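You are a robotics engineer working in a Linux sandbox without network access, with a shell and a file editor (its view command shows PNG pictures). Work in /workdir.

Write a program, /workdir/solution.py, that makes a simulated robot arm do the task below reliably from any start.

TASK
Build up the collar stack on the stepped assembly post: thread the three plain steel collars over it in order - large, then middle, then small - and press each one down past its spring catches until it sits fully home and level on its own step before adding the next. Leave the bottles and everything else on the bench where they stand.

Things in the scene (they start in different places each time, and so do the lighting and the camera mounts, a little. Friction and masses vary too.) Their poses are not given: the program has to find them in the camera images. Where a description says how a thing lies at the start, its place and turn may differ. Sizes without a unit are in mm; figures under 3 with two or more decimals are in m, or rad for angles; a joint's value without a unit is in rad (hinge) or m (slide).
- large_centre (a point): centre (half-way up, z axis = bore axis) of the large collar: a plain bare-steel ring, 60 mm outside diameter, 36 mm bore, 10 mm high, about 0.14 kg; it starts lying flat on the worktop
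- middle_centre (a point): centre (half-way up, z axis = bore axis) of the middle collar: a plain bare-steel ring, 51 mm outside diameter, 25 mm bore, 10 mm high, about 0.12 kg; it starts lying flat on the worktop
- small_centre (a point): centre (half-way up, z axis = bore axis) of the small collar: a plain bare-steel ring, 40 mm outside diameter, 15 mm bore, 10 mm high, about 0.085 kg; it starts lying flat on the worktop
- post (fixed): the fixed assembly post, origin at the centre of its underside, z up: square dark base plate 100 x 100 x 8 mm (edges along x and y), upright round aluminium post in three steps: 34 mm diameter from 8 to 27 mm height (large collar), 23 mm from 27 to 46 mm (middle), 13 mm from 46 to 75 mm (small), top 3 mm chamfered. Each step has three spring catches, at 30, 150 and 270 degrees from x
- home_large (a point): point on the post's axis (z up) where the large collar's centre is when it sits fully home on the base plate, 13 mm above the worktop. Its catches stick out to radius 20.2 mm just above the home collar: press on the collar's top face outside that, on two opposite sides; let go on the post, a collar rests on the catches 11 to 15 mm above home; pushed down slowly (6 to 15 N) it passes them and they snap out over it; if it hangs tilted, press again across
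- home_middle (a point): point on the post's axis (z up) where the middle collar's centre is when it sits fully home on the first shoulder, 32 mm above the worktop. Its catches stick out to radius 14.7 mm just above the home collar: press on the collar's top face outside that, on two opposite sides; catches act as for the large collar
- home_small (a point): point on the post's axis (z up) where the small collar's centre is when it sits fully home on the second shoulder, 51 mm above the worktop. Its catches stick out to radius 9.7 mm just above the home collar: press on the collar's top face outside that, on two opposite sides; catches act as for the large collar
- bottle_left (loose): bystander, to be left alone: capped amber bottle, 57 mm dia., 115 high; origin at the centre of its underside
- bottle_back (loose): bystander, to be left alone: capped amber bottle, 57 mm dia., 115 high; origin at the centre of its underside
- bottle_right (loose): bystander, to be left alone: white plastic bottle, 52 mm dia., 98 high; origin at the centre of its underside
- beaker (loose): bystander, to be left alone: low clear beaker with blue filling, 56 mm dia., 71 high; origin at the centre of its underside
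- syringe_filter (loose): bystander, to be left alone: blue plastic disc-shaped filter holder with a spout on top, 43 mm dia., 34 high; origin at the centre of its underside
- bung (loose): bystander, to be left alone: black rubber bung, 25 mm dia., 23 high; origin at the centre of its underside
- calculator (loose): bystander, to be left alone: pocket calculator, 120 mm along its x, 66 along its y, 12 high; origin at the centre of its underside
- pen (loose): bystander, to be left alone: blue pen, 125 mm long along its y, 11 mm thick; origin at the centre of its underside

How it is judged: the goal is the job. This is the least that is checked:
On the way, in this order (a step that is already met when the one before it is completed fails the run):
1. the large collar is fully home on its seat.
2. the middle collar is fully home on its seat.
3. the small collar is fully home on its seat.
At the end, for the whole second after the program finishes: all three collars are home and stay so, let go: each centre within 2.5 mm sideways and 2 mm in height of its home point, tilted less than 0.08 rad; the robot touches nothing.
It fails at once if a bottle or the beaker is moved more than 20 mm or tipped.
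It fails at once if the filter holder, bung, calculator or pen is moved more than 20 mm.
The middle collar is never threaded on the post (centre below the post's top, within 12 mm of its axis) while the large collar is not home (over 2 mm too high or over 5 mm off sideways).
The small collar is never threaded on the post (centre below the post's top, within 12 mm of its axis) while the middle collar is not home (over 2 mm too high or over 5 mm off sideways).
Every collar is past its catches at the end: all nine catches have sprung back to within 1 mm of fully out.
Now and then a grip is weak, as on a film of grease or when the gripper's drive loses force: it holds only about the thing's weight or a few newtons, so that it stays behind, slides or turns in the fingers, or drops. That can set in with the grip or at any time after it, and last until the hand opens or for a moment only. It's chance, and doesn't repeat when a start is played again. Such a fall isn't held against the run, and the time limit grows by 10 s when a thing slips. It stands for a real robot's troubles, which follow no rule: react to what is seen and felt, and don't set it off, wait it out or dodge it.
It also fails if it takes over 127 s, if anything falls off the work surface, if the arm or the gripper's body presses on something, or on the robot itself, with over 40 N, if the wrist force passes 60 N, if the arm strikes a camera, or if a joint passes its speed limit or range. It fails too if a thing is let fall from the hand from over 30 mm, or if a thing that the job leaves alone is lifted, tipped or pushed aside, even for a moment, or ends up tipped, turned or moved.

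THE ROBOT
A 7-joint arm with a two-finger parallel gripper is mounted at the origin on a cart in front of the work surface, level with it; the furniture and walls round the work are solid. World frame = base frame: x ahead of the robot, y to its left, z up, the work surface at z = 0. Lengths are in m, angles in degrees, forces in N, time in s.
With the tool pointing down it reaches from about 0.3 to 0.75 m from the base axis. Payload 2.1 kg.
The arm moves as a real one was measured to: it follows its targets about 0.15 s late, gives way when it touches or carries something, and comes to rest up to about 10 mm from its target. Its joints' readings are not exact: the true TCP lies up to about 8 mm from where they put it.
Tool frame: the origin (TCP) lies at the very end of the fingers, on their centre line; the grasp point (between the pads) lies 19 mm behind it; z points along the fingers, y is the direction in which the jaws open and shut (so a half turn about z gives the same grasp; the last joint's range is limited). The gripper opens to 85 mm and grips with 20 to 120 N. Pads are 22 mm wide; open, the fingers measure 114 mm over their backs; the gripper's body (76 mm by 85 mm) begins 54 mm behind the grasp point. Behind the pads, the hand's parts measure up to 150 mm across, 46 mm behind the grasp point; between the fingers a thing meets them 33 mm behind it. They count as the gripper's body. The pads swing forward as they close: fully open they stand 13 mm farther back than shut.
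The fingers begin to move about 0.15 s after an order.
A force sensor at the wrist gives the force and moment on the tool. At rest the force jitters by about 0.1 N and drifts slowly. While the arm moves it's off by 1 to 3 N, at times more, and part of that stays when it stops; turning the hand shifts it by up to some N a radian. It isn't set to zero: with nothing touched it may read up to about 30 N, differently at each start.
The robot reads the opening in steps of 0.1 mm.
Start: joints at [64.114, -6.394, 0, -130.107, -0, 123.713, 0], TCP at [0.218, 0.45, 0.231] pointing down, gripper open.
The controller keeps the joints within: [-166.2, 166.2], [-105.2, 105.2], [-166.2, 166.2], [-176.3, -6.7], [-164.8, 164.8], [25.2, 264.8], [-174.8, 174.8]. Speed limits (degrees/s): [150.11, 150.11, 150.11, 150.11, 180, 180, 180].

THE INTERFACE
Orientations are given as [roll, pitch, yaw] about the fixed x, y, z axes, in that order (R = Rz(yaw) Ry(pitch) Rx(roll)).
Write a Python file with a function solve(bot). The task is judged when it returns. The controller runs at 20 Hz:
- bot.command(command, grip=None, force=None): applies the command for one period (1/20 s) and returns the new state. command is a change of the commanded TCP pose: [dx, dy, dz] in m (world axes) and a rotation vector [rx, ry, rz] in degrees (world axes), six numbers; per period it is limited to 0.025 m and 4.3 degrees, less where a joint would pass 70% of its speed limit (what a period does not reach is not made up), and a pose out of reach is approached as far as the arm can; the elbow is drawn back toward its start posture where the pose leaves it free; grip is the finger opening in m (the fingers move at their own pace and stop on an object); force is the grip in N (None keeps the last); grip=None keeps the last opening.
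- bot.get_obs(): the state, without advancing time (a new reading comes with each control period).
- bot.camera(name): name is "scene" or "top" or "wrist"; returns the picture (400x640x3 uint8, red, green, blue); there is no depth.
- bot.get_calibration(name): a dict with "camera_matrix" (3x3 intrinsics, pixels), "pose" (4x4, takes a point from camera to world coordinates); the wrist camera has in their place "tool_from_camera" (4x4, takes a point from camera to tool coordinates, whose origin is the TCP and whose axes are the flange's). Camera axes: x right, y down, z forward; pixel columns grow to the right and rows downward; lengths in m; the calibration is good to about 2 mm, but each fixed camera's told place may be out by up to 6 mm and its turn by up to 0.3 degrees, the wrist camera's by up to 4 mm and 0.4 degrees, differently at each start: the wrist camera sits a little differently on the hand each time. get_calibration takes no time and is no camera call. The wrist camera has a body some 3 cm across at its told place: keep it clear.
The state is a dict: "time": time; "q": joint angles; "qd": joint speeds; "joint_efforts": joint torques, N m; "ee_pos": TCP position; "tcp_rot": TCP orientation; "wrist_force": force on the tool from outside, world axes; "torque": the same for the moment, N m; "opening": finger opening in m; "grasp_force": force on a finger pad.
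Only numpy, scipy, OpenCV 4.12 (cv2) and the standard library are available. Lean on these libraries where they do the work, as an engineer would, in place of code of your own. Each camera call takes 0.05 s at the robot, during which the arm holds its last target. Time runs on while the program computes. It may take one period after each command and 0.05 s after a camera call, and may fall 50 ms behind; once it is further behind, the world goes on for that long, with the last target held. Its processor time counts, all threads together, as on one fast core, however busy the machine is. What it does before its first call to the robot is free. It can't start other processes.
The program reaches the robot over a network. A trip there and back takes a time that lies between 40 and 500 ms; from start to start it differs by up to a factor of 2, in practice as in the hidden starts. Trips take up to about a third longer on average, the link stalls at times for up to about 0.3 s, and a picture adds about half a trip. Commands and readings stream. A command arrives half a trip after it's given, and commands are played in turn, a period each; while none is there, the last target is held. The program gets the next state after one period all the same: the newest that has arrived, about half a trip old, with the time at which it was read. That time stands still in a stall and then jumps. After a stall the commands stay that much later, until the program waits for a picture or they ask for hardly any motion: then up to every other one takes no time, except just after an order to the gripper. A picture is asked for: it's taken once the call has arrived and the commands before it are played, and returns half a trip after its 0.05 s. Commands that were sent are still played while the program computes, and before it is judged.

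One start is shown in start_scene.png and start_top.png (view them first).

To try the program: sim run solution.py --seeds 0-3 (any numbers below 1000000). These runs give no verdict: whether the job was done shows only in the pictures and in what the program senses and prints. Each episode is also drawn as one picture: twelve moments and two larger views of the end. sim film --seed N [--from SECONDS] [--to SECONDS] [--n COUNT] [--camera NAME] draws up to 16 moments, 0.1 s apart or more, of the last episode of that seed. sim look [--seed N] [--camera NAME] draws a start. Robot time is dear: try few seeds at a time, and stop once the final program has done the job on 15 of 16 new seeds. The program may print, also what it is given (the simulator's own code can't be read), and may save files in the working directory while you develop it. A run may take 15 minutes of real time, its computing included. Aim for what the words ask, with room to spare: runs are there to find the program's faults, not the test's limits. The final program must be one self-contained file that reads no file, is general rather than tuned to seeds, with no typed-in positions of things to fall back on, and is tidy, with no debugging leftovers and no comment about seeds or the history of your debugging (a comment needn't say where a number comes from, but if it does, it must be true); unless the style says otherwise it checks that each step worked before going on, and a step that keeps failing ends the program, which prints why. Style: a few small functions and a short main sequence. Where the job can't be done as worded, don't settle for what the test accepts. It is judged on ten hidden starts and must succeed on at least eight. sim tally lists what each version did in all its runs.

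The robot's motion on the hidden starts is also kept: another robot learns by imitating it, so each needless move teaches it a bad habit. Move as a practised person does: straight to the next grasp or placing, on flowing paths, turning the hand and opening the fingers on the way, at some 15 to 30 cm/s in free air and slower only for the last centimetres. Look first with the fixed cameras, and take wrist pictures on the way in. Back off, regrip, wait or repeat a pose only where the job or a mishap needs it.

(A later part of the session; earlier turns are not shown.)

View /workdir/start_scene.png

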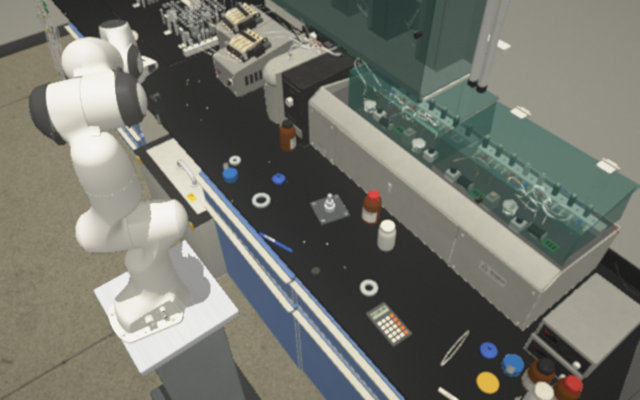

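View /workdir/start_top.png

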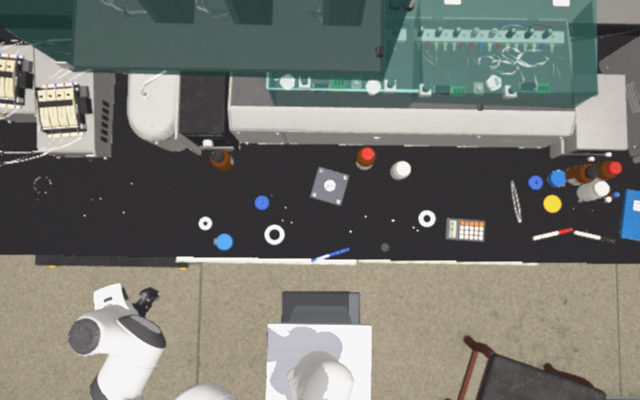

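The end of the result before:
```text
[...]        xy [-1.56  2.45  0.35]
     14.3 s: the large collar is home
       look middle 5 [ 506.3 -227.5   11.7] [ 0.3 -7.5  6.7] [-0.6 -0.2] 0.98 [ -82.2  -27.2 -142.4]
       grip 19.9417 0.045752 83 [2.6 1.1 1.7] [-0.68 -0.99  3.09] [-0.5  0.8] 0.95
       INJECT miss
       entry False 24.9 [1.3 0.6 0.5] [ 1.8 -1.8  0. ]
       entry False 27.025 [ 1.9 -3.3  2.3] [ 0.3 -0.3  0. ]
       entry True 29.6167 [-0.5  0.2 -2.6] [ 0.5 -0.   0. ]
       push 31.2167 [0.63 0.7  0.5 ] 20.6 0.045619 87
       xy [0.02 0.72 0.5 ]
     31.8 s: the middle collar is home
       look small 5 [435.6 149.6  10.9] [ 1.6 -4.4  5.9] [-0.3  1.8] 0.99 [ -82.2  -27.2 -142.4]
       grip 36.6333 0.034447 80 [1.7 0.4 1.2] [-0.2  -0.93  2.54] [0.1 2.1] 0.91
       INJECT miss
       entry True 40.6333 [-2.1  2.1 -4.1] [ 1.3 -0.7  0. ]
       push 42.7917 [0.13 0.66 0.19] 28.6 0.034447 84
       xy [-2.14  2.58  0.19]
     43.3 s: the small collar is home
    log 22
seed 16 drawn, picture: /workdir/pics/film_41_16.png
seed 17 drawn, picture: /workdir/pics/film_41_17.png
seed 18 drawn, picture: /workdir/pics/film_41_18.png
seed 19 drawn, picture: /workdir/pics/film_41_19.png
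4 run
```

```bash
cd /workdir && cat solution.py; cat inject.py mk.sh; ls logs pics | tail -80
```

```text
"""Thread three steel collars over the stepped post and press each one home.

The top camera finds the collars, the post and the clutter. The wrist camera measures each collar
before and in the grip, and the post (by its plate's screws) before threading. A collar is pushed
past its catches while still held; unless it then stops hard at its home height, the fingertips
press on its top face. Lengths are in m; a hand pose is [x, y, z, yaw in degrees], pointing down.
"""
from collections import Counter, namedtuple

import cv2
import numpy as np
from scipy.ndimage import map_coordinates
from scipy.optimize import least_squares
from scipy.spatial.transform import Rotation

# Outer and bore radius, centre height at home, height at which its step begins, catch radius, weight in N.
Collar = namedtuple("Collar", "name outer bore home entry catch weight")
COLLARS = (Collar("large", 0.030, 0.018, 0.013, 0.027, 0.0202, 1.37),
           Collar("middle", 0.0255, 0.0125, 0.032, 0.046, 0.0147, 1.18),
           Collar("small", 0.020, 0.0075, 0.051, 0.072, 0.0097, 0.83))
HALF = 0.005                                # half a collar's height
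PLATE_TOP, PLATE_REACH = 0.008, 0.074       # the plate's height, and a radius that takes in its corners
SCREW_RADIUS, SCREW_TOP = 0.05515, 0.010    # the plate's four screws: distance from the axis, height
BENCH = (np.array([0.25, -0.56]), (260, 560), 0.002)    # searched area: corner, cells, cell size

DT = 0.05
FAST, NEAR, SLOW = 0.28, 0.10, 0.025        # speeds in free air, on the approach and in contact
TRAVEL_Z, HOVER_Z, LOOK_Z = 0.105, 0.092, 0.07
GRIP_FORCE, SEAT_FORCE = 80, 20
TIP_CLEARANCE = 0.0035                      # fingertips above the underside of a held collar
SLIPPED, STUCK = -0.001, 0.0018             # a push that ends below or above these heights is not home
ATTEMPTS = 4

# The arm as an impedance controller with dry friction in its joints.
LINKS = ((0, 0.333, 0), (0, 0, -90), (0, 0.316, 90), (0.0825, 0, 90), (-0.0825, 0.384, -90), (0, 0, 90), (0.088, 0, 90))
FLANGE, TCP = 0.107, 0.2804
JOINT_STIFFNESS = np.diag([40, 30, 50, 25, 35, 25, 10.0])
FLANGE_STIFFNESS = np.diag([750, 750, 750, 15, 15, 15.0])
JOINT_FRICTION = np.array([0.92, 1.47, 0.81, 0.68, 0.86, 0.82, 0.35])
JOINT_BIAS = np.array([0, -0.8, 0, 0.33, 0.05, 0.13, 0])

ON_BENCH, IN_HAND, OVER_POST, HOME = "on the bench", "in the hand", "over the post", "home"
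ASKEW, ON_POST, LOST = "held unfit for threading", "on the post but not home", "out of sight"


class Failed(Exception):
    """A step kept failing."""


# ---------------------------------------------------------------- motion

def hand_pose(point, z, yaw):
    return np.r_[point[:2], z, yaw]


def down(yaw):
    return Rotation.from_euler("xyz", [180, 0, yaw], degrees=True)


def setback(opening):
    """How far the fingertips stand behind the TCP at this opening."""
    return 0.0572 - np.sqrt(0.0575 ** 2 - (opening / 2 - 0.0055) ** 2)


def kinematics(q, reach):
    """Position, rotation and Jacobian of the point this far along the last joint's axis."""
    frame, frames = np.eye(4), []
    for (a, d, twist), angle in zip(LINKS, q):
        c, s, ct, st = np.cos(angle), np.sin(angle), np.cos(np.radians(twist)), np.sin(np.radians(twist))
        frame = frame @ [[c, -s, 0, a], [s * ct, c * ct, -st, -st * d], [s * st, c * st, ct, ct * d], [0, 0, 0, 1]]
        frames.append(frame)
    axes, origins = np.array(frames)[:, :3, 2], np.array(frames)[:, :3, 3]
    point = origins[-1] + reach * axes[-1]
    return point, Rotation.from_matrix(frame[:3, :3]), np.c_[np.cross(axes, point - origins), axes].T


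class Arm:
    """Follows hand poses, offsetting each command by what joint friction and the load would swallow."""

    def __init__(self, bot):
        self.bot, self.obs = bot, bot.get_obs()
        self.goal = np.r_[self.obs["ee_pos"], self.obs["tcp_rot"][2]]
        self.goal_q = np.radians(self.obs["q"])
        self.sent = self.goal[:3], down(self.goal[3])
        self.assist, self.trim = np.zeros(6), np.zeros(3)
        self.grip, self.load, self.rest_force = None, 0.0, 0.0

    def friction_offset(self, goal):
        point, turn, jacobian = kinematics(self.goal_q, TCP)
        flange = kinematics(self.goal_q, FLANGE)[2]
        inverse = np.linalg.pinv(jacobian)
        elbow_pull = -0.04 * self.goal_q[2] * (np.eye(7) - inverse @ jacobian)[2]
        self.goal_q += inverse @ np.r_[goal[:3] - point, (down(goal[3]) * turn.inv()).as_rotvec()] + elbow_pull
        heading = np.clip((np.degrees(self.goal_q) - self.obs["q"]) / 0.1, -1, 1)
        torque = JOINT_FRICTION * heading + JOINT_BIAS + self.load * jacobian[2]
        return jacobian @ np.linalg.solve(flange.T @ FLANGE_STIFFNESS @ flange + JOINT_STIFFNESS, torque)

    def step(self, goal, centring=False):
        """One control period. While centring, the remaining sideways error is integrated away."""
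        self.assist += 0.4 * (self.friction_offset(goal) - self.assist)
        if centring:
            error = np.clip(goal[:2] - self.obs["ee_pos"][:2], -0.002, 0.002)
            self.trim[:2] = np.clip(self.trim[:2] + 1.2 * DT * error, -0.005, 0.005)
        point = goal[:3] + self.assist[:3] + self.trim
        turn = Rotation.from_rotvec(self.assist[3:]) * down(goal[3])
        change = np.r_[point - self.sent[0], (turn * self.sent[1].inv()).as_rotvec(degrees=True)]
        self.obs = self.bot.command(change, grip=self.grip, force=GRIP_FORCE)
        self.goal, self.sent = goal, (point, turn)

    def move(self, *legs, grip=None, abort=lambda: False):
        """One flowing path through (pose, speed) legs; the fingers go to grip after the first leg."""
        parts = [self.goal[None]]
        for pose, speed in legs:
            start = parts[-1][-1]
            seconds = max(np.linalg.norm(pose[:3] - start[:3]) / speed, abs(pose[3] - start[3]) / 80, DT)
            parts.append(np.linspace(start, pose, int(np.ceil(seconds / DT)) + 1)[1:])
        path, window = np.vstack(parts), np.hanning(13)[1:-1]
        tick, last = 0, len(path) - 1
        while tick < last + len(window) - 1:
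            if abort():
                last = min(last, tick)
            tick += 1
            self.trim *= 0.9
            if grip is not None and tick > len(parts[1]):
                self.grip = grip
            self.step(np.average(path[np.clip(tick - np.arange(len(window)), 0, last)], axis=0, weights=window))

    def travel(self, pose, **options):
        """Rise clear of everything, cross over and come down to the pose."""
        near = pose + [0, 0, 0.018, 0]
        self.move((self.at_height(max(self.goal[2], TRAVEL_Z)), 0.2),
                  (hand_pose(pose, max(near[2], TRAVEL_Z), pose[3]), FAST), (near, 0.14), (pose, 0.06), **options)

    def hold(self, seconds):
        for _ in range(round(seconds / DT)):
            self.obs = self.bot.command(np.zeros(6), grip=self.grip, force=GRIP_FORCE)

    def at_height(self, z):
        return hand_pose(self.goal, z, self.goal[3])

    def holds(self, collar):
        return -0.009 < self.obs["opening"] - 2 * collar.outer < 0.003

    def zero_force(self):
        self.rest_force = self.obs["wrist_force"][2]

    def lower(self, pose, floor, lead, force, centring=True):
        """Go down through the pose, then aim no more than lead below the hand, which bounds the push.

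        Returns True on passing the floor height, False on stalling against the given force.
        """
        level, since = self.obs["ee_pos"][2], self.obs["time"]
        for t in np.arange(0, 6, DT):
            z, now = self.obs["ee_pos"][2], self.obs["time"]
            if z < floor:
                return True
            if z < level - 0.0004:
                level, since = z, now
            if now - since > 0.3 and self.obs["wrist_force"][2] - self.rest_force > force:
                break
            speed = np.clip(3 * (self.goal[2] - pose[2] - 0.008), SLOW, min(NEAR, SLOW + 0.25 * t))
            height = max(self.goal[2] - speed * DT, min(z - lead, pose[2]))
            self.step(hand_pose(0.7 * self.goal + 0.3 * pose, height, pose[3]), centring and t > 0.5)
        return False

    def push(self, home):
        """Push slowly down to a hard stop; returns how far above the home pose the hand ends up."""
        self.lower(hand_pose(home, self.goal[2], home[3]), home[2] - 0.005, 0.028, SEAT_FORCE, centring=False)
        print("   push", self.obs["time"], ((self.obs["ee_pos"] - home[:3]) * 1e3).round(2), round(self.obs["wrist_force"][2] - self.rest_force, 1), self.obs["opening"], round(self.obs["grasp_force"]))  #DEV
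        return self.obs["ee_pos"][2] - home[2]

    def unload(self):
        """Take the push off."""
        for z in np.linspace(self.goal[2], self.obs["ee_pos"][2], 7)[1:]:
            self.step(self.at_height(z))


# ---------------------------------------------------------------- vision

class View:
    """A picture together with the camera's pose."""

    def __init__(self, image, matrix, pose):
        self.image, self.matrix, self.pose = image, matrix, pose
        self.white = image.min(axis=2).astype(np.float32)

    def project(self, points):
        rays = (points - self.pose[:3, 3]) @ self.pose[:3, :3] @ self.matrix.T
        return rays[..., :2] / rays[..., 2:]

    def plan(self, layer, z, corner, shape, cell):
        """Resample a layer onto the level plane at z; rows run along x and columns along y."""
        grid = np.c_[[0, cell, 0], [cell, 0, 0], np.r_[corner, z] - self.pose[:3, 3]]
        return cv2.warpPerspective(layer, self.matrix @ self.pose[:3, :3].T @ grid, shape[::-1],
                                   flags=cv2.INTER_LINEAR | cv2.WARP_INVERSE_MAP)


def area_round(point, radius, cell):
    return point[:2] - radius, (2 * round(radius / cell) + 1,) * 2, cell


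def template_grid(radius, cell):
    n = round(radius / cell)
    return np.mgrid[-n:n + 1, -n:n + 1] * cell


def correlate(plan, template):
    """The match score centred on each cell of the plan."""
    template = cv2.GaussianBlur(template.astype(np.float32), (0, 0), 1.0)
    return np.pad(cv2.matchTemplate(plan, template, cv2.TM_CCOEFF_NORMED), len(template) // 2)


def peak(scores, area):
    index = np.unravel_index(scores.argmax(), scores.shape)
    return scores[index], area[0] + area[2] * np.array(index)


def spot_collars(view, area, ignore=()):
    """For each collar, the score and centre of the ring that matches its size better than the other sizes."""
    plan = view.plan(np.log(view.white + 20), HALF, *area)
    radii = [np.hypot(*template_grid(collar.outer + 0.006, area[2])) for collar in COLLARS]
    scores = [correlate(plan, (r > collar.bore) & (r < collar.outer)) for collar, r in zip(COLLARS, radii)]
    best = cv2.dilate(np.max(scores, axis=0), np.ones((15, 15)))
    for point in ignore:
        row, column = np.rint((point[:2] - area[0]) / area[2])
        cv2.circle(best, (int(column), int(row)), round(0.012 / area[2]), 2.0, -1)
    peaks = [peak(own * (own >= best), area) for own in scores]
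    return {collar: (score, np.r_[xy, HALF]) for collar, (score, xy) in zip(COLLARS, peaks)}


def spot_post(view):
    """The score and the plate's pose: x, y, z, then its turn and two slopes in rad."""
    plan = view.plan(view.white, PLATE_TOP, *BENCH)
    x, y = template_grid(0.072, BENCH[2])
    found = []
    for turn in np.radians(np.arange(0, 90, 10)):
        u, v = abs(x * np.cos(turn) + y * np.sin(turn)), abs(y * np.cos(turn) - x * np.sin(turn))
        plate = 1.0 * (np.maximum(u, v) < 0.05) + (np.hypot(u, v) < 0.017) + (np.hypot(u - 0.039, v - 0.039) < 0.005)
        score, xy = peak(correlate(plan, plate), BENCH)
        found.append((score, np.r_[xy, 0, turn, 0, 0]))
    return max(found, key=lambda f: f[0])


def spot_clutter(view):
    """Points of all things on the dark worktop, of the bulky ones, which may be tall, and of the machines behind."""
    plan = cv2.medianBlur(view.plan(view.image, HALF, *BENCH), 7).astype(float)
    light, white = plan.max(axis=2), plan.min(axis=2)
    things = light > 1.4 * np.percentile(light, 35) + 8
    disc = cv2.getStructuringElement(cv2.MORPH_ELLIPSE, (11, 11))
    coloured = cv2.morphologyEx(np.uint8(light > 1.5 * white + 5), cv2.MORPH_CLOSE, np.ones((17, 17)))
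    tall = cv2.morphologyEx(coloured | np.uint8(white > 0.65 * white.max()), cv2.MORPH_OPEN, disc)
    _, blobs = cv2.connectedComponents(np.uint8(things & ~(coloured > 0)))
    machines = (blobs > 0) & np.isin(blobs, blobs[-1])
    front = np.argmax(things.mean(axis=1) < 0.3)        # the rows before it show the floor
    return [BENCH[0] + BENCH[2] * (2 * np.argwhere(mask[front::2, ::2]) + [front, 0]) for mask in (things, tall, machines)]


def trace_edges(view, pixels, normals, reach):
    """The strongest step from bright to dark along each normal, and whether there is one."""
    steps = np.arange(-reach - 2, reach + 2.1, 0.5)
    lines = pixels[:, None] + steps[:, None] * normals[:, None]
    profiles = map_coordinates(view.white, [lines[..., 1], lines[..., 0]], order=1, mode="nearest")
    contrast = np.log((profiles[:, 2:-6] + 10) / (profiles[:, 6:-2] + 10))
    at = (contrast * (1 - 0.3 * abs(steps[4:-4]) / reach)).argmax(axis=1)
    drops = np.minimum(np.diff(np.take_along_axis(profiles, at[:, None] + np.arange(9), axis=1)), 0) ** 2 + 1e-6
    offsets = steps[at] + drops @ np.arange(0.25, 4, 0.5) / drops.sum(axis=1)
    return pixels + offsets[:, None] * normals, contrast.max(axis=1) > 0.06


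def fit_outline(view, outline, start, spread, reaches):
    """Fit outline(params) -> (points, tangents) of a bright shape; returns params and the share of it seen."""
    change = np.zeros(len(start) + 1)       # in units of the spread; the last is the blur's swelling of the shape
    for reach in reaches:
        points, tangents = outline(start + spread * change[:-1])
        along = view.project(points + 1e-4 * tangents) - view.project(points)
        normals = along[:, ::-1] * [-1, 1] / np.linalg.norm(along, axis=1, keepdims=True)
        edges, seen = trace_edges(view, view.project(points), normals, reach)

        def misfit(p):
            gaps = ((view.project(outline(start + spread * p[:-1])[0]) - edges) * normals).sum(axis=1) + 0.3 * p[-1]
            return np.r_[gaps * seen, 0.5 * p]

        fit = least_squares(misfit, change, loss="cauchy", f_scale=reach / 4, max_nfev=12)
        change = fit.x
    return start + spread * change[:-1], np.mean(seen & (abs(fit.fun[:len(seen)]) < 1.2))


def fit_collar(view, collar, start, spread, gripped, reaches):
    """Fit a collar's silhouette in the tool frame; returns its centre and two tilts in rad, and the share seen."""
    angles = np.linspace(0, 2 * np.pi, 61, endpoint=False)
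    circle = np.c_[np.cos(angles), np.sin(angles), 0 * angles]
    outside = circle[abs(collar.outer * circle[:, 0] + start[0]) > 0.011] if gripped else circle    # pads hide the rest
    rim = np.r_[outside * (collar.outer - 0.00075), circle * (collar.bore + 0.00015)]      # its walls look faceted
< truncated lines 294-395 >
...hots) > 1 else 1e-4)]
            for view, (_, hand), found in zip(views, shots, screws):
                view.pose = self.pose(hand, p[6:])
                gaps += [view.project(screw_places(p[:6])[number]) - pixel for number, pixel in found.items()]
            return np.concatenate(gaps)

        fit = least_squares(misfit, start, x_scale=0.01)
        print("   post", [list(s) for s in screws], np.round(fit.x[:3] * 1e3, 2), np.degrees(fit.x[3:]).round(2), abs(fit.fun).max().round(2))  #DEV
        if abs(fit.fun).max() > 2.5 or abs(fit.x[2]) > 0.02:
            return None
        self.lean = fit.x[6:]
        return fit.x[:6]


# ---------------------------------------------------------------- the job

def apart(points, centre):
    return np.hypot(*(points - centre[:2]).T)


def clear_yaw(clutter, point, own_radius, preferred, choices=np.arange(-90, 91, 5)):
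    """The yaw nearest the preferred one that leaves the most room for fingers, knuckles and wrist."""
    things, tall, machines = [points[(apart(points, point) > own_radius) & (apart(points, point) < 0.18)] - point[:2]
                              for points in clutter]

    def cost(yaw):
        bracket = 0.09 * np.cos(np.radians(max(abs(yaw - 45) - 20, 0)))     # how far ahead the wrist's bracket sticks out
        crowding = max(bracket + 0.03 - machines[:, 0].min(initial=1), 0)
        for points, length, width in ((things, 0.05, 0.011), (tall, 0.075, 0.02)):
            across, along = abs(points @ down(yaw).as_matrix()[:2, :2]).T
            gap = np.hypot(np.maximum(along - length + width, 0), across) - width
            crowding += max(0.018 - gap.min(initial=1), 0)
        return crowding + 1e-4 * abs(yaw - preferred)

    return min(choices, key=cost)


def good_grip(collar):
    """The centre and tilts of a well-gripped collar in the tool frame."""
    return np.array([0, 0, TIP_CLEARANCE - HALF - setback(2 * collar.outer), 0, 0])


def tilt(fit):
    return np.degrees(np.hypot(*fit[3:]))


class Job:
    """What is known of the bench, and the steps. Each step returns where its collar is afterwards."""

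    def __init__(self, bot):
        self.arm = Arm(bot)
        self.camera = WristCamera(self.arm)
        view = self.top_view()
        collars, (post_score, self.post) = spot_collars(view, BENCH), spot_post(view)
        if min(post_score, *(score for score, _ in collars.values())) < 0.7:
            raise Failed("the top camera does not show the post and all three collars")
        self.starts = {collar: place for collar, (_, place) in collars.items()}
        self.places = dict(self.starts)
        self.clutter = spot_clutter(view)
        corner = np.degrees(self.post[3]) - 45      # with a corner of the plate toward it, the camera sees three screws
        self.post_yaw = clear_yaw(self.clutter, self.post, PLATE_REACH, corner - np.clip(corner, -10, 10))
        self.post_measured = False  # by the wrist camera
        self.held = None            # centre and tilts of the held collar in the tool frame

    def top_view(self):
        calibration = self.arm.bot.get_calibration("top")
        return View(self.arm.bot.camera("top"), calibration["camera_matrix"], calibration["pose"])

    def let_go(self, collar):
        self.arm.unload()
        self.arm.grip, self.arm.load = 2 * collar.outer + 0.012, 0
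        self.arm.hold(0.25)

    def measure_post(self, *shots, trust=1.0):
        """Move the post's pose toward what the shots show; returns whether it has been measured at all."""
        post = self.camera.locate_post(shots, self.post, 0.007 if self.post_measured else 0.022)
        if post is not None:
            self.post = self.post + trust * (post - self.post) if self.post_measured else post
            self.post_measured = True
        return self.post_measured

    def pick(self, collar):
        """Measure the collar from just above it, grip it near the fingertips and see how it sits there."""
        arm, place = self.arm, self.places[collar]
        self.clutter = [points[apart(points, self.starts[collar]) > collar.outer + 0.008] for points in self.clutter]
        yaw = clear_yaw(self.clutter, place, 0, (arm.goal[3] + self.post_yaw) / 2)
        arm.travel(hand_pose(place, LOOK_Z, yaw), grip=2 * collar.outer + 0.018)
        image, hand = self.camera.shoot()
        fit, share = self.camera.locate_collar((image, hand), collar, False)
        centre = hand[:3] @ np.r_[fit[:3], 1]
        print("   look", collar.name, yaw, (centre * 1e3).round(1), ((centre - place) * 1e3).round(1), np.degrees(fit[3:]).round(1), round(share, 2), (self.camera.mount[:3, 3] * 1e3).round(1))  #DEV
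        if share < 0.5:
            return LOST
        self.places[collar] = centre
        z = centre[2] + good_grip(collar)[2]
        arm.move((hand_pose(centre, z + 0.03, yaw), 0.16), (hand_pose(centre, z + 0.006, yaw), NEAR),
                 (hand_pose(centre, z, yaw), SLOW))
        for _ in range(2):
            arm.grip = 2 * collar.outer - 0.014
            self.held, share = self.camera.locate_collar(self.camera.shoot(0.55), collar, True)
            print("   grip", arm.obs["time"], arm.obs["opening"], round(arm.obs["grasp_force"]), ((arm.obs["ee_pos"] - arm.goal[:3]) * 1e3).round(1), ((self.held - good_grip(collar))[:3] * 1e3).round(2), np.degrees(self.held[3:]).round(1), round(share, 2))  #DEV
            if arm.holds(collar) and arm.obs["grasp_force"] > GRIP_FORCE / 2:
                arm.load = collar.weight
                return IN_HAND if share > 0.5 and tilt(self.held) < 8 else ASKEW
            self.let_go(collar)
        return ON_BENCH

    def underside_at(self, height):
        """The hand pose that puts the held collar round the post's axis with its underside at this height."""
        return np.r_[on_axis(self.post, height + HALF) - down(self.post_yaw).apply(self.held[:3]), self.post_yaw]

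    def tips_at(self, height, opening, yaw):
        """The hand pose that puts the fingertips either side of the post's axis at this height."""
        return np.r_[on_axis(self.post, height) - [0, 0, setback(opening)], yaw]

    def carry(self, collar):
        """Bring the collar over the post, check that it has not slipped and measure the post."""
        arm = self.arm
        arm.travel(self.underside_at(HOVER_Z), abort=lambda: not arm.holds(collar))
        if not arm.holds(collar):
            return LOST
        shot = self.camera.shoot()
        was = self.held  #DEV
        self.held, share = fit_collar(self.camera.view(shot[0]), collar, self.held, (0, 0, 0.002, 0, 0.03), True, (2.5, 2.5))
        print("   hover", arm.obs["time"], ((self.held - was)[2] * 1e3).round(2), np.degrees(self.held[3:]).round(1), round(share, 2))  #DEV
        measured = self.measure_post(shot, trust=0.5)
        if not arm.holds(collar):
            return LOST
        if share < 0.35 or tilt(self.held) > 8 or not measured:
            return ASKEW
        if collar is COLLARS[0]:    # its bore clears the upper steps, so a second look on the way down is safe
            arm.move((self.underside_at(0.084), 0.12), (self.underside_at(0.054), 0.12), (self.underside_at(0.044), 0.05))
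            self.measure_post(shot, self.camera.shoot(0.35))
        return OVER_POST

    def thread(self, collar):
        """Lower the collar onto its step, looking again if it lands on the shoulder, and push it home."""
        arm = self.arm
        for _ in range(3):
            arm.zero_force()
            entered = arm.lower(self.underside_at(collar.entry - 0.006), self.underside_at(collar.entry - 0.0025)[2], 0.007, 3.5)
            print("   entry", entered, arm.obs["time"], ((arm.obs["ee_pos"] - self.underside_at(collar.entry)[:3]) * 1e3).round(1), (arm.trim * 1e3).round(1))  #DEV
            if entered or not arm.holds(collar):
                break
            arm.move((self.underside_at(collar.entry + 0.01), 0.05))
            self.measure_post(self.camera.shoot(0.35))
        else:
            arm.move((self.underside_at(HOVER_Z), 0.05))
            return ASKEW
        home = self.underside_at(collar.home - HALF)
        height = arm.push(hand_pose(arm.obs["ee_pos"], *home[2:])) if arm.holds(collar) else np.inf
        print("   xy", ((arm.obs["ee_pos"] - home[:3]) * 1e3).round(2))  #DEV
        seated = SLIPPED < height < STUCK and arm.holds(collar) and tilt(self.held) < 4.5
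        self.let_go(collar)
        return HOME if seated else ON_POST

    def press(self, collar):
        """Press on the top face of a collar lying on the post, on two opposite sides and, if need be, across."""
        arm, gap = self.arm, 2 * (collar.catch + 0.002)
        across = [yaw for yaw in range(-90, 91, 5) if 55 <= abs(yaw - self.post_yaw) <= 125]
        for yaw in (self.post_yaw, clear_yaw(self.clutter, self.post, PLATE_REACH, self.post_yaw, across)):
            above = self.tips_at(collar.entry + 0.026, gap, yaw)
            if arm.goal[2] < above[2]:
                arm.move((arm.at_height(above[2]), NEAR))
            arm.grip = gap
            if apart(arm.goal[:2], above) < 0.015 and abs(yaw - arm.goal[3]) < 1:
                arm.move((above, NEAR))
            else:
                arm.travel(above)
            arm.hold(0.3)
            arm.zero_force()
            height = arm.push(self.tips_at(collar.home + HALF - 0.0006, gap, yaw))      # the fingers give a little
            self.let_go(collar)
            if height < STUCK:
                return HOME if height > -0.003 else LOST
            if height > 0.016:      # it lies on the shoulder: pinch it toward the axis
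                arm.grip = 2 * collar.outer + 0.018
                arm.move((self.tips_at(collar.entry + 0.004, 2 * collar.outer, yaw), SLOW))
                arm.grip = 2 * collar.outer - 0.002
                arm.hold(0.6)
                self.let_go(collar)
        return ON_POST

    def put_back(self, collar):
        """Lay a collar that cannot be threaded as it is held flat on its starting place."""
        arm, place = self.arm, self.starts[collar]
        yaw = clear_yaw(self.clutter, place, 0, arm.goal[3])
        arm.travel(hand_pose(place, 0.05, yaw), abort=lambda: not arm.holds(collar))
        if not arm.holds(collar):
            return LOST
        arm.hold(0.3)
        arm.zero_force()
        arm.lower(hand_pose(place, 0.015, yaw), -0.02, 0.014, 6, centring=False)
        self.let_go(collar)
        self.places[collar] = place
        return ON_BENCH

    def find(self, collar):
        """Look for a dropped collar, if need be with the arm drawn back; if it is nowhere, try the post."""
        arm = self.arm
        dropped_over_post = arm.load and apart(arm.goal[:2], self.post) < 0.02
        arm.load = 0
        others = [*self.clutter[1], *(self.starts[other] for other in COLLARS[COLLARS.index(collar) + 1:])]
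        for drawn_back in (False,) if dropped_over_post else (False, True):
            if drawn_back:
                arm.travel(hand_pose([0.32, arm.goal[1]], 0.2, arm.goal[3]))
            elif arm.goal[2] < LOOK_Z:
                arm.move((arm.at_height(TRAVEL_Z), 0.2))
            score, place = spot_collars(self.top_view(), BENCH, others)[collar]
            print("   find top", score, place)  #DEV
            if score < 0.85:
                close = spot_collars(self.camera.view(*self.camera.shoot(0)), BENCH, others)[collar]
                score, place = max((score, place), close, key=lambda found: found[0])
                print("   find wrist", score, place)  #DEV
            if score > 0.7:
                self.places[collar] = place
                return ON_BENCH
        return ON_POST


def assemble(job, collar):
    """Take the step that the collar's whereabouts call for until it is home."""
    steps = {ON_BENCH: job.pick, IN_HAND: job.carry, OVER_POST: job.thread,
             ASKEW: job.put_back, ON_POST: job.press, LOST: job.find}
    where, tries = ON_BENCH, Counter()
    while where != HOME:
        tries[where] += 1
        if tries[where] > ATTEMPTS:
            raise Failed(f"the {collar.name} collar is {where} again after {ATTEMPTS} tries")
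        where = steps[where](collar)
        print(f"{job.arm.obs['time']:5.1f} s: the {collar.name} collar is {where}")


def solve(bot):
    try:
        job = Job(bot)
        for collar in COLLARS:
            assemble(job, collar)
        job.arm.move((job.arm.at_height(TRAVEL_Z), 0.2))
    except Failed as reason:
        print("Stopped:", reason)

import os
def _ticket():
    for k in range(99):
        try: os.mkdir(f'/workdir/tick/{k}'); return k
        except FileExistsError: pass
_PLANS = PLANS
_thread, _step = Job.carry, Arm.step
_st = {'plan': None, 'fault': None, 'n': 0}
def _thr(self, collar):
    if _st['plan'] is None:
        _st['plan'] = dict(zip(COLLARS, _PLANS[_ticket() % len(_PLANS)]))
    f = _st['plan'].pop(collar, None); print('   INJECT', f)
    if f == 'askew': return ASKEW
    _st.update(fault=f, job=self, collar=collar, start=self.arm.goal.copy())
    r = _thread(self, collar)
    if f == 'miss': self.post = self.post + [0.002, -0.003, 0, 0, 0, 0]
    if f == 'off':
        self.arm.move((self.underside_at(collar.entry + .004) + [.003, .0035, 0, 0], .05)); self.let_go(collar); return ON_POST
    return r
def _stp(self, goal, centring=False):
    f = _st['fault']
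    if f:
        c, d = _st['collar'], apart(goal[:2], _st['job'].post)
        if {'stay': True, 'low': goal[2] > .04, 'mid': apart(goal[:2], _st['start']) > .08, 'late': d < .04, 'hover': d < .006 and goal[2] < .097, 'miss': False, 'off': False,
            'descent': d < .01 and goal[2] < c.entry + .02, 'push': d < .01 and goal[2] < c.entry - .008}[f]:
            _st.update(fault=None, n=10)
    _step(self, goal, centring)
Job.carry, Arm.step = _thr, _stp
_solve0 = solve
def solve(bot):
    class B:
        def __getattr__(s, k): return getattr(bot, k)
        def command(s, c, grip=None, force=None):
            if _st['n'] > 0: _st['n'] -= 1; grip = 2 * _st['collar'].outer + .0015
            return bot.command(c, grip=grip, force=force)
    _solve0(B())
mk () 
{ 
    rm -rf tick;
    mkdir tick;
    ( cat solution.py;
    sed "s/= PLANS/= $1/" inject.py;
    cat logger.py ) > fault.py
}
logs:
0.pkl
1.pkl
10.pkl
11.pkl
12.pkl
13.pkl
14.pkl
15.pkl
16.pkl
17.pkl
18.pkl
19.pkl
2.pkl
20.pkl
21.pkl
22.pkl
23.pkl
24.pkl
25.pkl
3.pkl
4.pkl
5.pkl
6.pkl
7.pkl
8.pkl
9.pkl

pics:
film_13_0.png
film_14_3.png
film_16_0.png
film_16_1.png
film_17_0.png
film_21_0.png
film_21_1.png
film_21_2.png
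film_21_3.png
film_25_2.png
film_25_3.png
film_25_4.png
film_25_5.png
film_33_10.png
film_33_11.png
film_33_12.png
film_33_13.png
film_33_6.png
film_33_7.png
film_33_8.png
film_33_9.png
film_37_12.png
film_37_13.png
film_37_14.png
film_37_15.png
film_41_16.png
film_41_17.png
film_41_18.png
film_41_19.png
look_1.png
look_2.png
look_3.png
part_0_13.png
part_1_13.png
```

```bash
cd /workdir && sed -n 290,398p solution.py; cat tr.py scan.py logger.py; python scan.py 24 25
```

View /workdir/pics/film_41_17.png

```text
    angles = np.linspace(0, 2 * np.pi, 61, endpoint=False)
    circle = np.c_[np.cos(angles), np.sin(angles), 0 * angles]
    outside = circle[abs(collar.outer * circle[:, 0] + start[0]) > 0.011] if gripped else circle    # pads hide the rest
    rim = np.r_[outside * (collar.outer - 0.00075), circle * (collar.bore + 0.00015)]      # its walls look faceted
    facing = np.r_[outside, -circle]
    half = np.outer(np.repeat([HALF - 0.001, HALF - 0.0004], [len(outside), len(circle)]), [0, 0, 1])      # bevelled rims

    def outline(p):
        turn = Rotation.from_rotvec([p[3], p[4], 0]).as_matrix()
        eye = (view.pose[:3, 3] - p[:3]) @ turn
        wall_seen = ((eye - rim) * facing).sum(axis=1, keepdims=True) > 0
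        return (rim + np.where(wall_seen, half, -half)) @ turn.T + p[:3], np.cross(facing, [0, 0, 1]) @ turn.T

    return fit_outline(view, outline, start, np.array(spread), reaches)


def fit_fingers(view, opening):
    """How far the light side faces of the two fingers appear from where they are, and the share seen."""
    points, tangents = [], []
    for side in (1, -1):
        low, high = sorted(side * (opening / 2 + np.array([0.0028, 0.008])))
        corners = np.c_[[-0.008] * 4, [low, low, high, high], np.array([-0.03, 0, 0, -0.03]) - setback(opening)]
        for a, b in zip(corners, corners[1:]):
            points += list(np.linspace(a, b, 16)[3:-3])
            tangents += [(b - a) / np.linalg.norm(b - a)] * 10
    return fit_outline(view, lambda p: (points + p, np.array(tangents)), np.zeros(3), 0.005, (14, 5, 2.5))


def on_axis(post, height):
    """The point of the post's axis at a height above its underside."""
    return post[:3] + np.r_[(SCREW_TOP - height) * post[4:], height]


def screw_places(post):
    angles = post[3] + np.radians([45, 135, 225, 315])
    flat = SCREW_RADIUS * np.c_[np.cos(angles), np.sin(angles)]
    return on_axis(post, SCREW_TOP) + np.c_[flat, flat @ post[4:]]


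def spot_screws(view, post, reach):
    """The pixel of each screw's dark socket, by screw number, where its bright head shows all round it."""
    cell = 0.0005
    grid = template_grid(0.004, cell)
    radius = np.hypot(*grid)
    found = {}
    for number, place in enumerate(screw_places(post)):
        area = area_round(place, reach + 0.004, cell)
        score, xy = peak(correlate(view.plan(view.white, place[2], *area), radius > 0.0019), area)
        patch = view.plan(view.white, place[2], *area_round(xy, 0.004, cell))
        socket, head = patch[radius < 0.001].mean(), patch[abs(radius - 0.0035) < 0.0003].min()
        if score > 0.7 and socket < 0.8 * head:
            dark = np.maximum(0.8 * head + 0.2 * socket - patch, 0) * (radius < 0.0035)
            found[number] = view.project(np.r_[xy + (grid * dark).sum(axis=(1, 2)) / dark.sum(), place[2]])
    return found


class WristCamera:
    """The wrist camera, with its place on the hand and its lean corrected from what it sees."""

    def __init__(self, arm):
        calibration = arm.bot.get_calibration("wrist")
        self.arm, self.matrix = arm, calibration["camera_matrix"]
        self.mount = np.array(calibration["tool_from_camera"])
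        self.lean, self.placed = np.zeros(2), False

    def shoot(self, settle=0.25):
        """Let the hand come to rest; returns the picture and the hand's pose matrix."""
        self.arm.hold(settle)
        image = self.arm.bot.camera("wrist")
        obs = self.arm.obs = self.arm.bot.get_obs()
        if not self.placed and not self.arm.load:
            shift, share = fit_fingers(self.view(image), obs["opening"])
            if share > 0.7:
                self.mount[:3, 3] -= shift
                self.placed = True
        hand = np.eye(4)
        hand[:3, :3], hand[:3, 3] = Rotation.from_euler("xyz", obs["tcp_rot"], degrees=True).as_matrix(), obs["ee_pos"]
        return image, hand

    def view(self, image, hand=np.eye(4)):
        """The picture in the world frame or, without a hand pose, in the tool frame."""
        return View(image, self.matrix, self.pose(hand, self.lean))

    def pose(self, hand, lean):
        leaning = np.eye(4)
        leaning[:3, :3] = Rotation.from_rotvec([*lean, 0]).as_matrix()
        return hand @ leaning @ self.mount

    def locate_collar(self, shot, collar, gripped):
        """Fit the collar that lies under the hand, first as if level and then with its tilts."""
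        image, hand = shot
        _, rough = spot_collars(self.view(image, hand), area_round(hand[:3, 3], 0.07, 0.001))[collar]
        view, start = self.view(image), np.r_[(rough - hand[:3, 3]) @ hand[:3, :3], 0, 0]
        level, _ = fit_collar(view, collar, start, (0.01, 0.01, 0.01, 0, 0), gripped, (9, 4))
        return fit_collar(view, collar, level, (0.01, 0.01, 0.01, 0.1, 0.1), gripped, (4, 2.5))

    def locate_post(self, shots, post, reach):
        """The plate's pose from its screws, or None. Shots from two heights also give its slope and the lean."""
        views = [self.view(*shot) for shot in shots]
        screws = [spot_screws(view, post, reach) for view in views]
        if min(map(len, screws)) < 2:
            return None
        start = np.r_[post, self.lean]

        def misfit(p):
            gaps = [(p - start)[4:] / (0.08 if len(shots) > 1 else 1e-4)]
            for view, (_, hand), found in zip(views, shots, screws):
                view.pose = self.pose(hand, p[6:])
                gaps += [view.project(screw_places(p[:6])[number]) - pixel for number, pixel in found.items()]
import pickle,sys,numpy as np
np.set_printoptions(precision=1,suppress=True,linewidth=200)
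L=pickle.load(open(f'logs/{sys.argv[1]}.pkl','rb'));a,b=map(float,sys.argv[2:4]);st=int(sys.argv[4]) if len(sys.argv)>4 else 1
P=L['steps'][0][2]['ee_pos'].copy()
for i,(c,k,o) in enumerate(L['steps']):
    P=P+c[:3]
    if a<=o['time']<=b and i%st==0: print(i,f"{o['time']:.2f}",P*1e3,o['ee_pos']*1e3,np.array([o['tcp_rot'][0]%360-180,*o['tcp_rot'][1:]]),o['wrist_force'],f"{o['opening']*1e3:.1f} {o['grasp_force']:.0f}",k['grip'] and round(k['grip']*1e3))
import pickle,sys,numpy as np
for k in sys.argv[1:]:
    S=pickle.load(open(f'logs/{k}.pkl','rb'))['steps'];f0=S[0][2]['wrist_force'];ev=[];weak=[]
    post=S[-1][2]['ee_pos'][:2]
    for i,(c,kw,o) in enumerate(S):
        f=o['wrist_force']-f0
        if np.linalg.norm(o['ee_pos'][:2]-post)>.02 and o['grasp_force']<.5 and np.linalg.norm(f)>6.5 and i>20 and (kw['grip'] or 1)>=o['opening']-.002: ev.append((round(o['time'],1),round(float(np.linalg.norm(f)))))
        if o['ee_pos'][2]>.03 and i>20 and all(s[1]['grip']==kw['grip'] for s in S[i-20:i]) and kw['grip'] and kw['grip']<o['opening']-.004 and o['grasp_force']<70: weak.append((round(o['time'],1),round(o['grasp_force'])))
    print(k,'contacts',ev[:8],'weak',weak[:8])

_solve = solve
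def solve(bot):
    import pickle, os
    L = {'steps': [], 'pics': [], 'cal': {n: bot.get_calibration(n) for n in ('top', 'wrist')}}
    class B:
        def __getattr__(s, k): return getattr(bot, k)
        def command(s, c, **k):
            o = bot.command(c, **k); L['steps'].append((np.array(c), k, o)); return o
        def camera(s, n):
            im = bot.camera(n); L['pics'].append((n, im, bot.get_obs(), len(L['steps']))); return im
    try: _solve(B())
    finally:
        k = len(os.listdir('/workdir/logs')); print('log', k)
        pickle.dump(L, open(f'/workdir/logs/{k}.pkl', 'wb'))
24 contacts [] weak []
25 contacts [(14.2, 13), (14.2, 20), (14.3, 27), (14.3, 29), (14.4, 33), (14.4, 36), (14.4, 38), (14.5, 40)] weak [(64.4, 33), (64.5, 14), (64.5, 14), (64.5, 11)]
```

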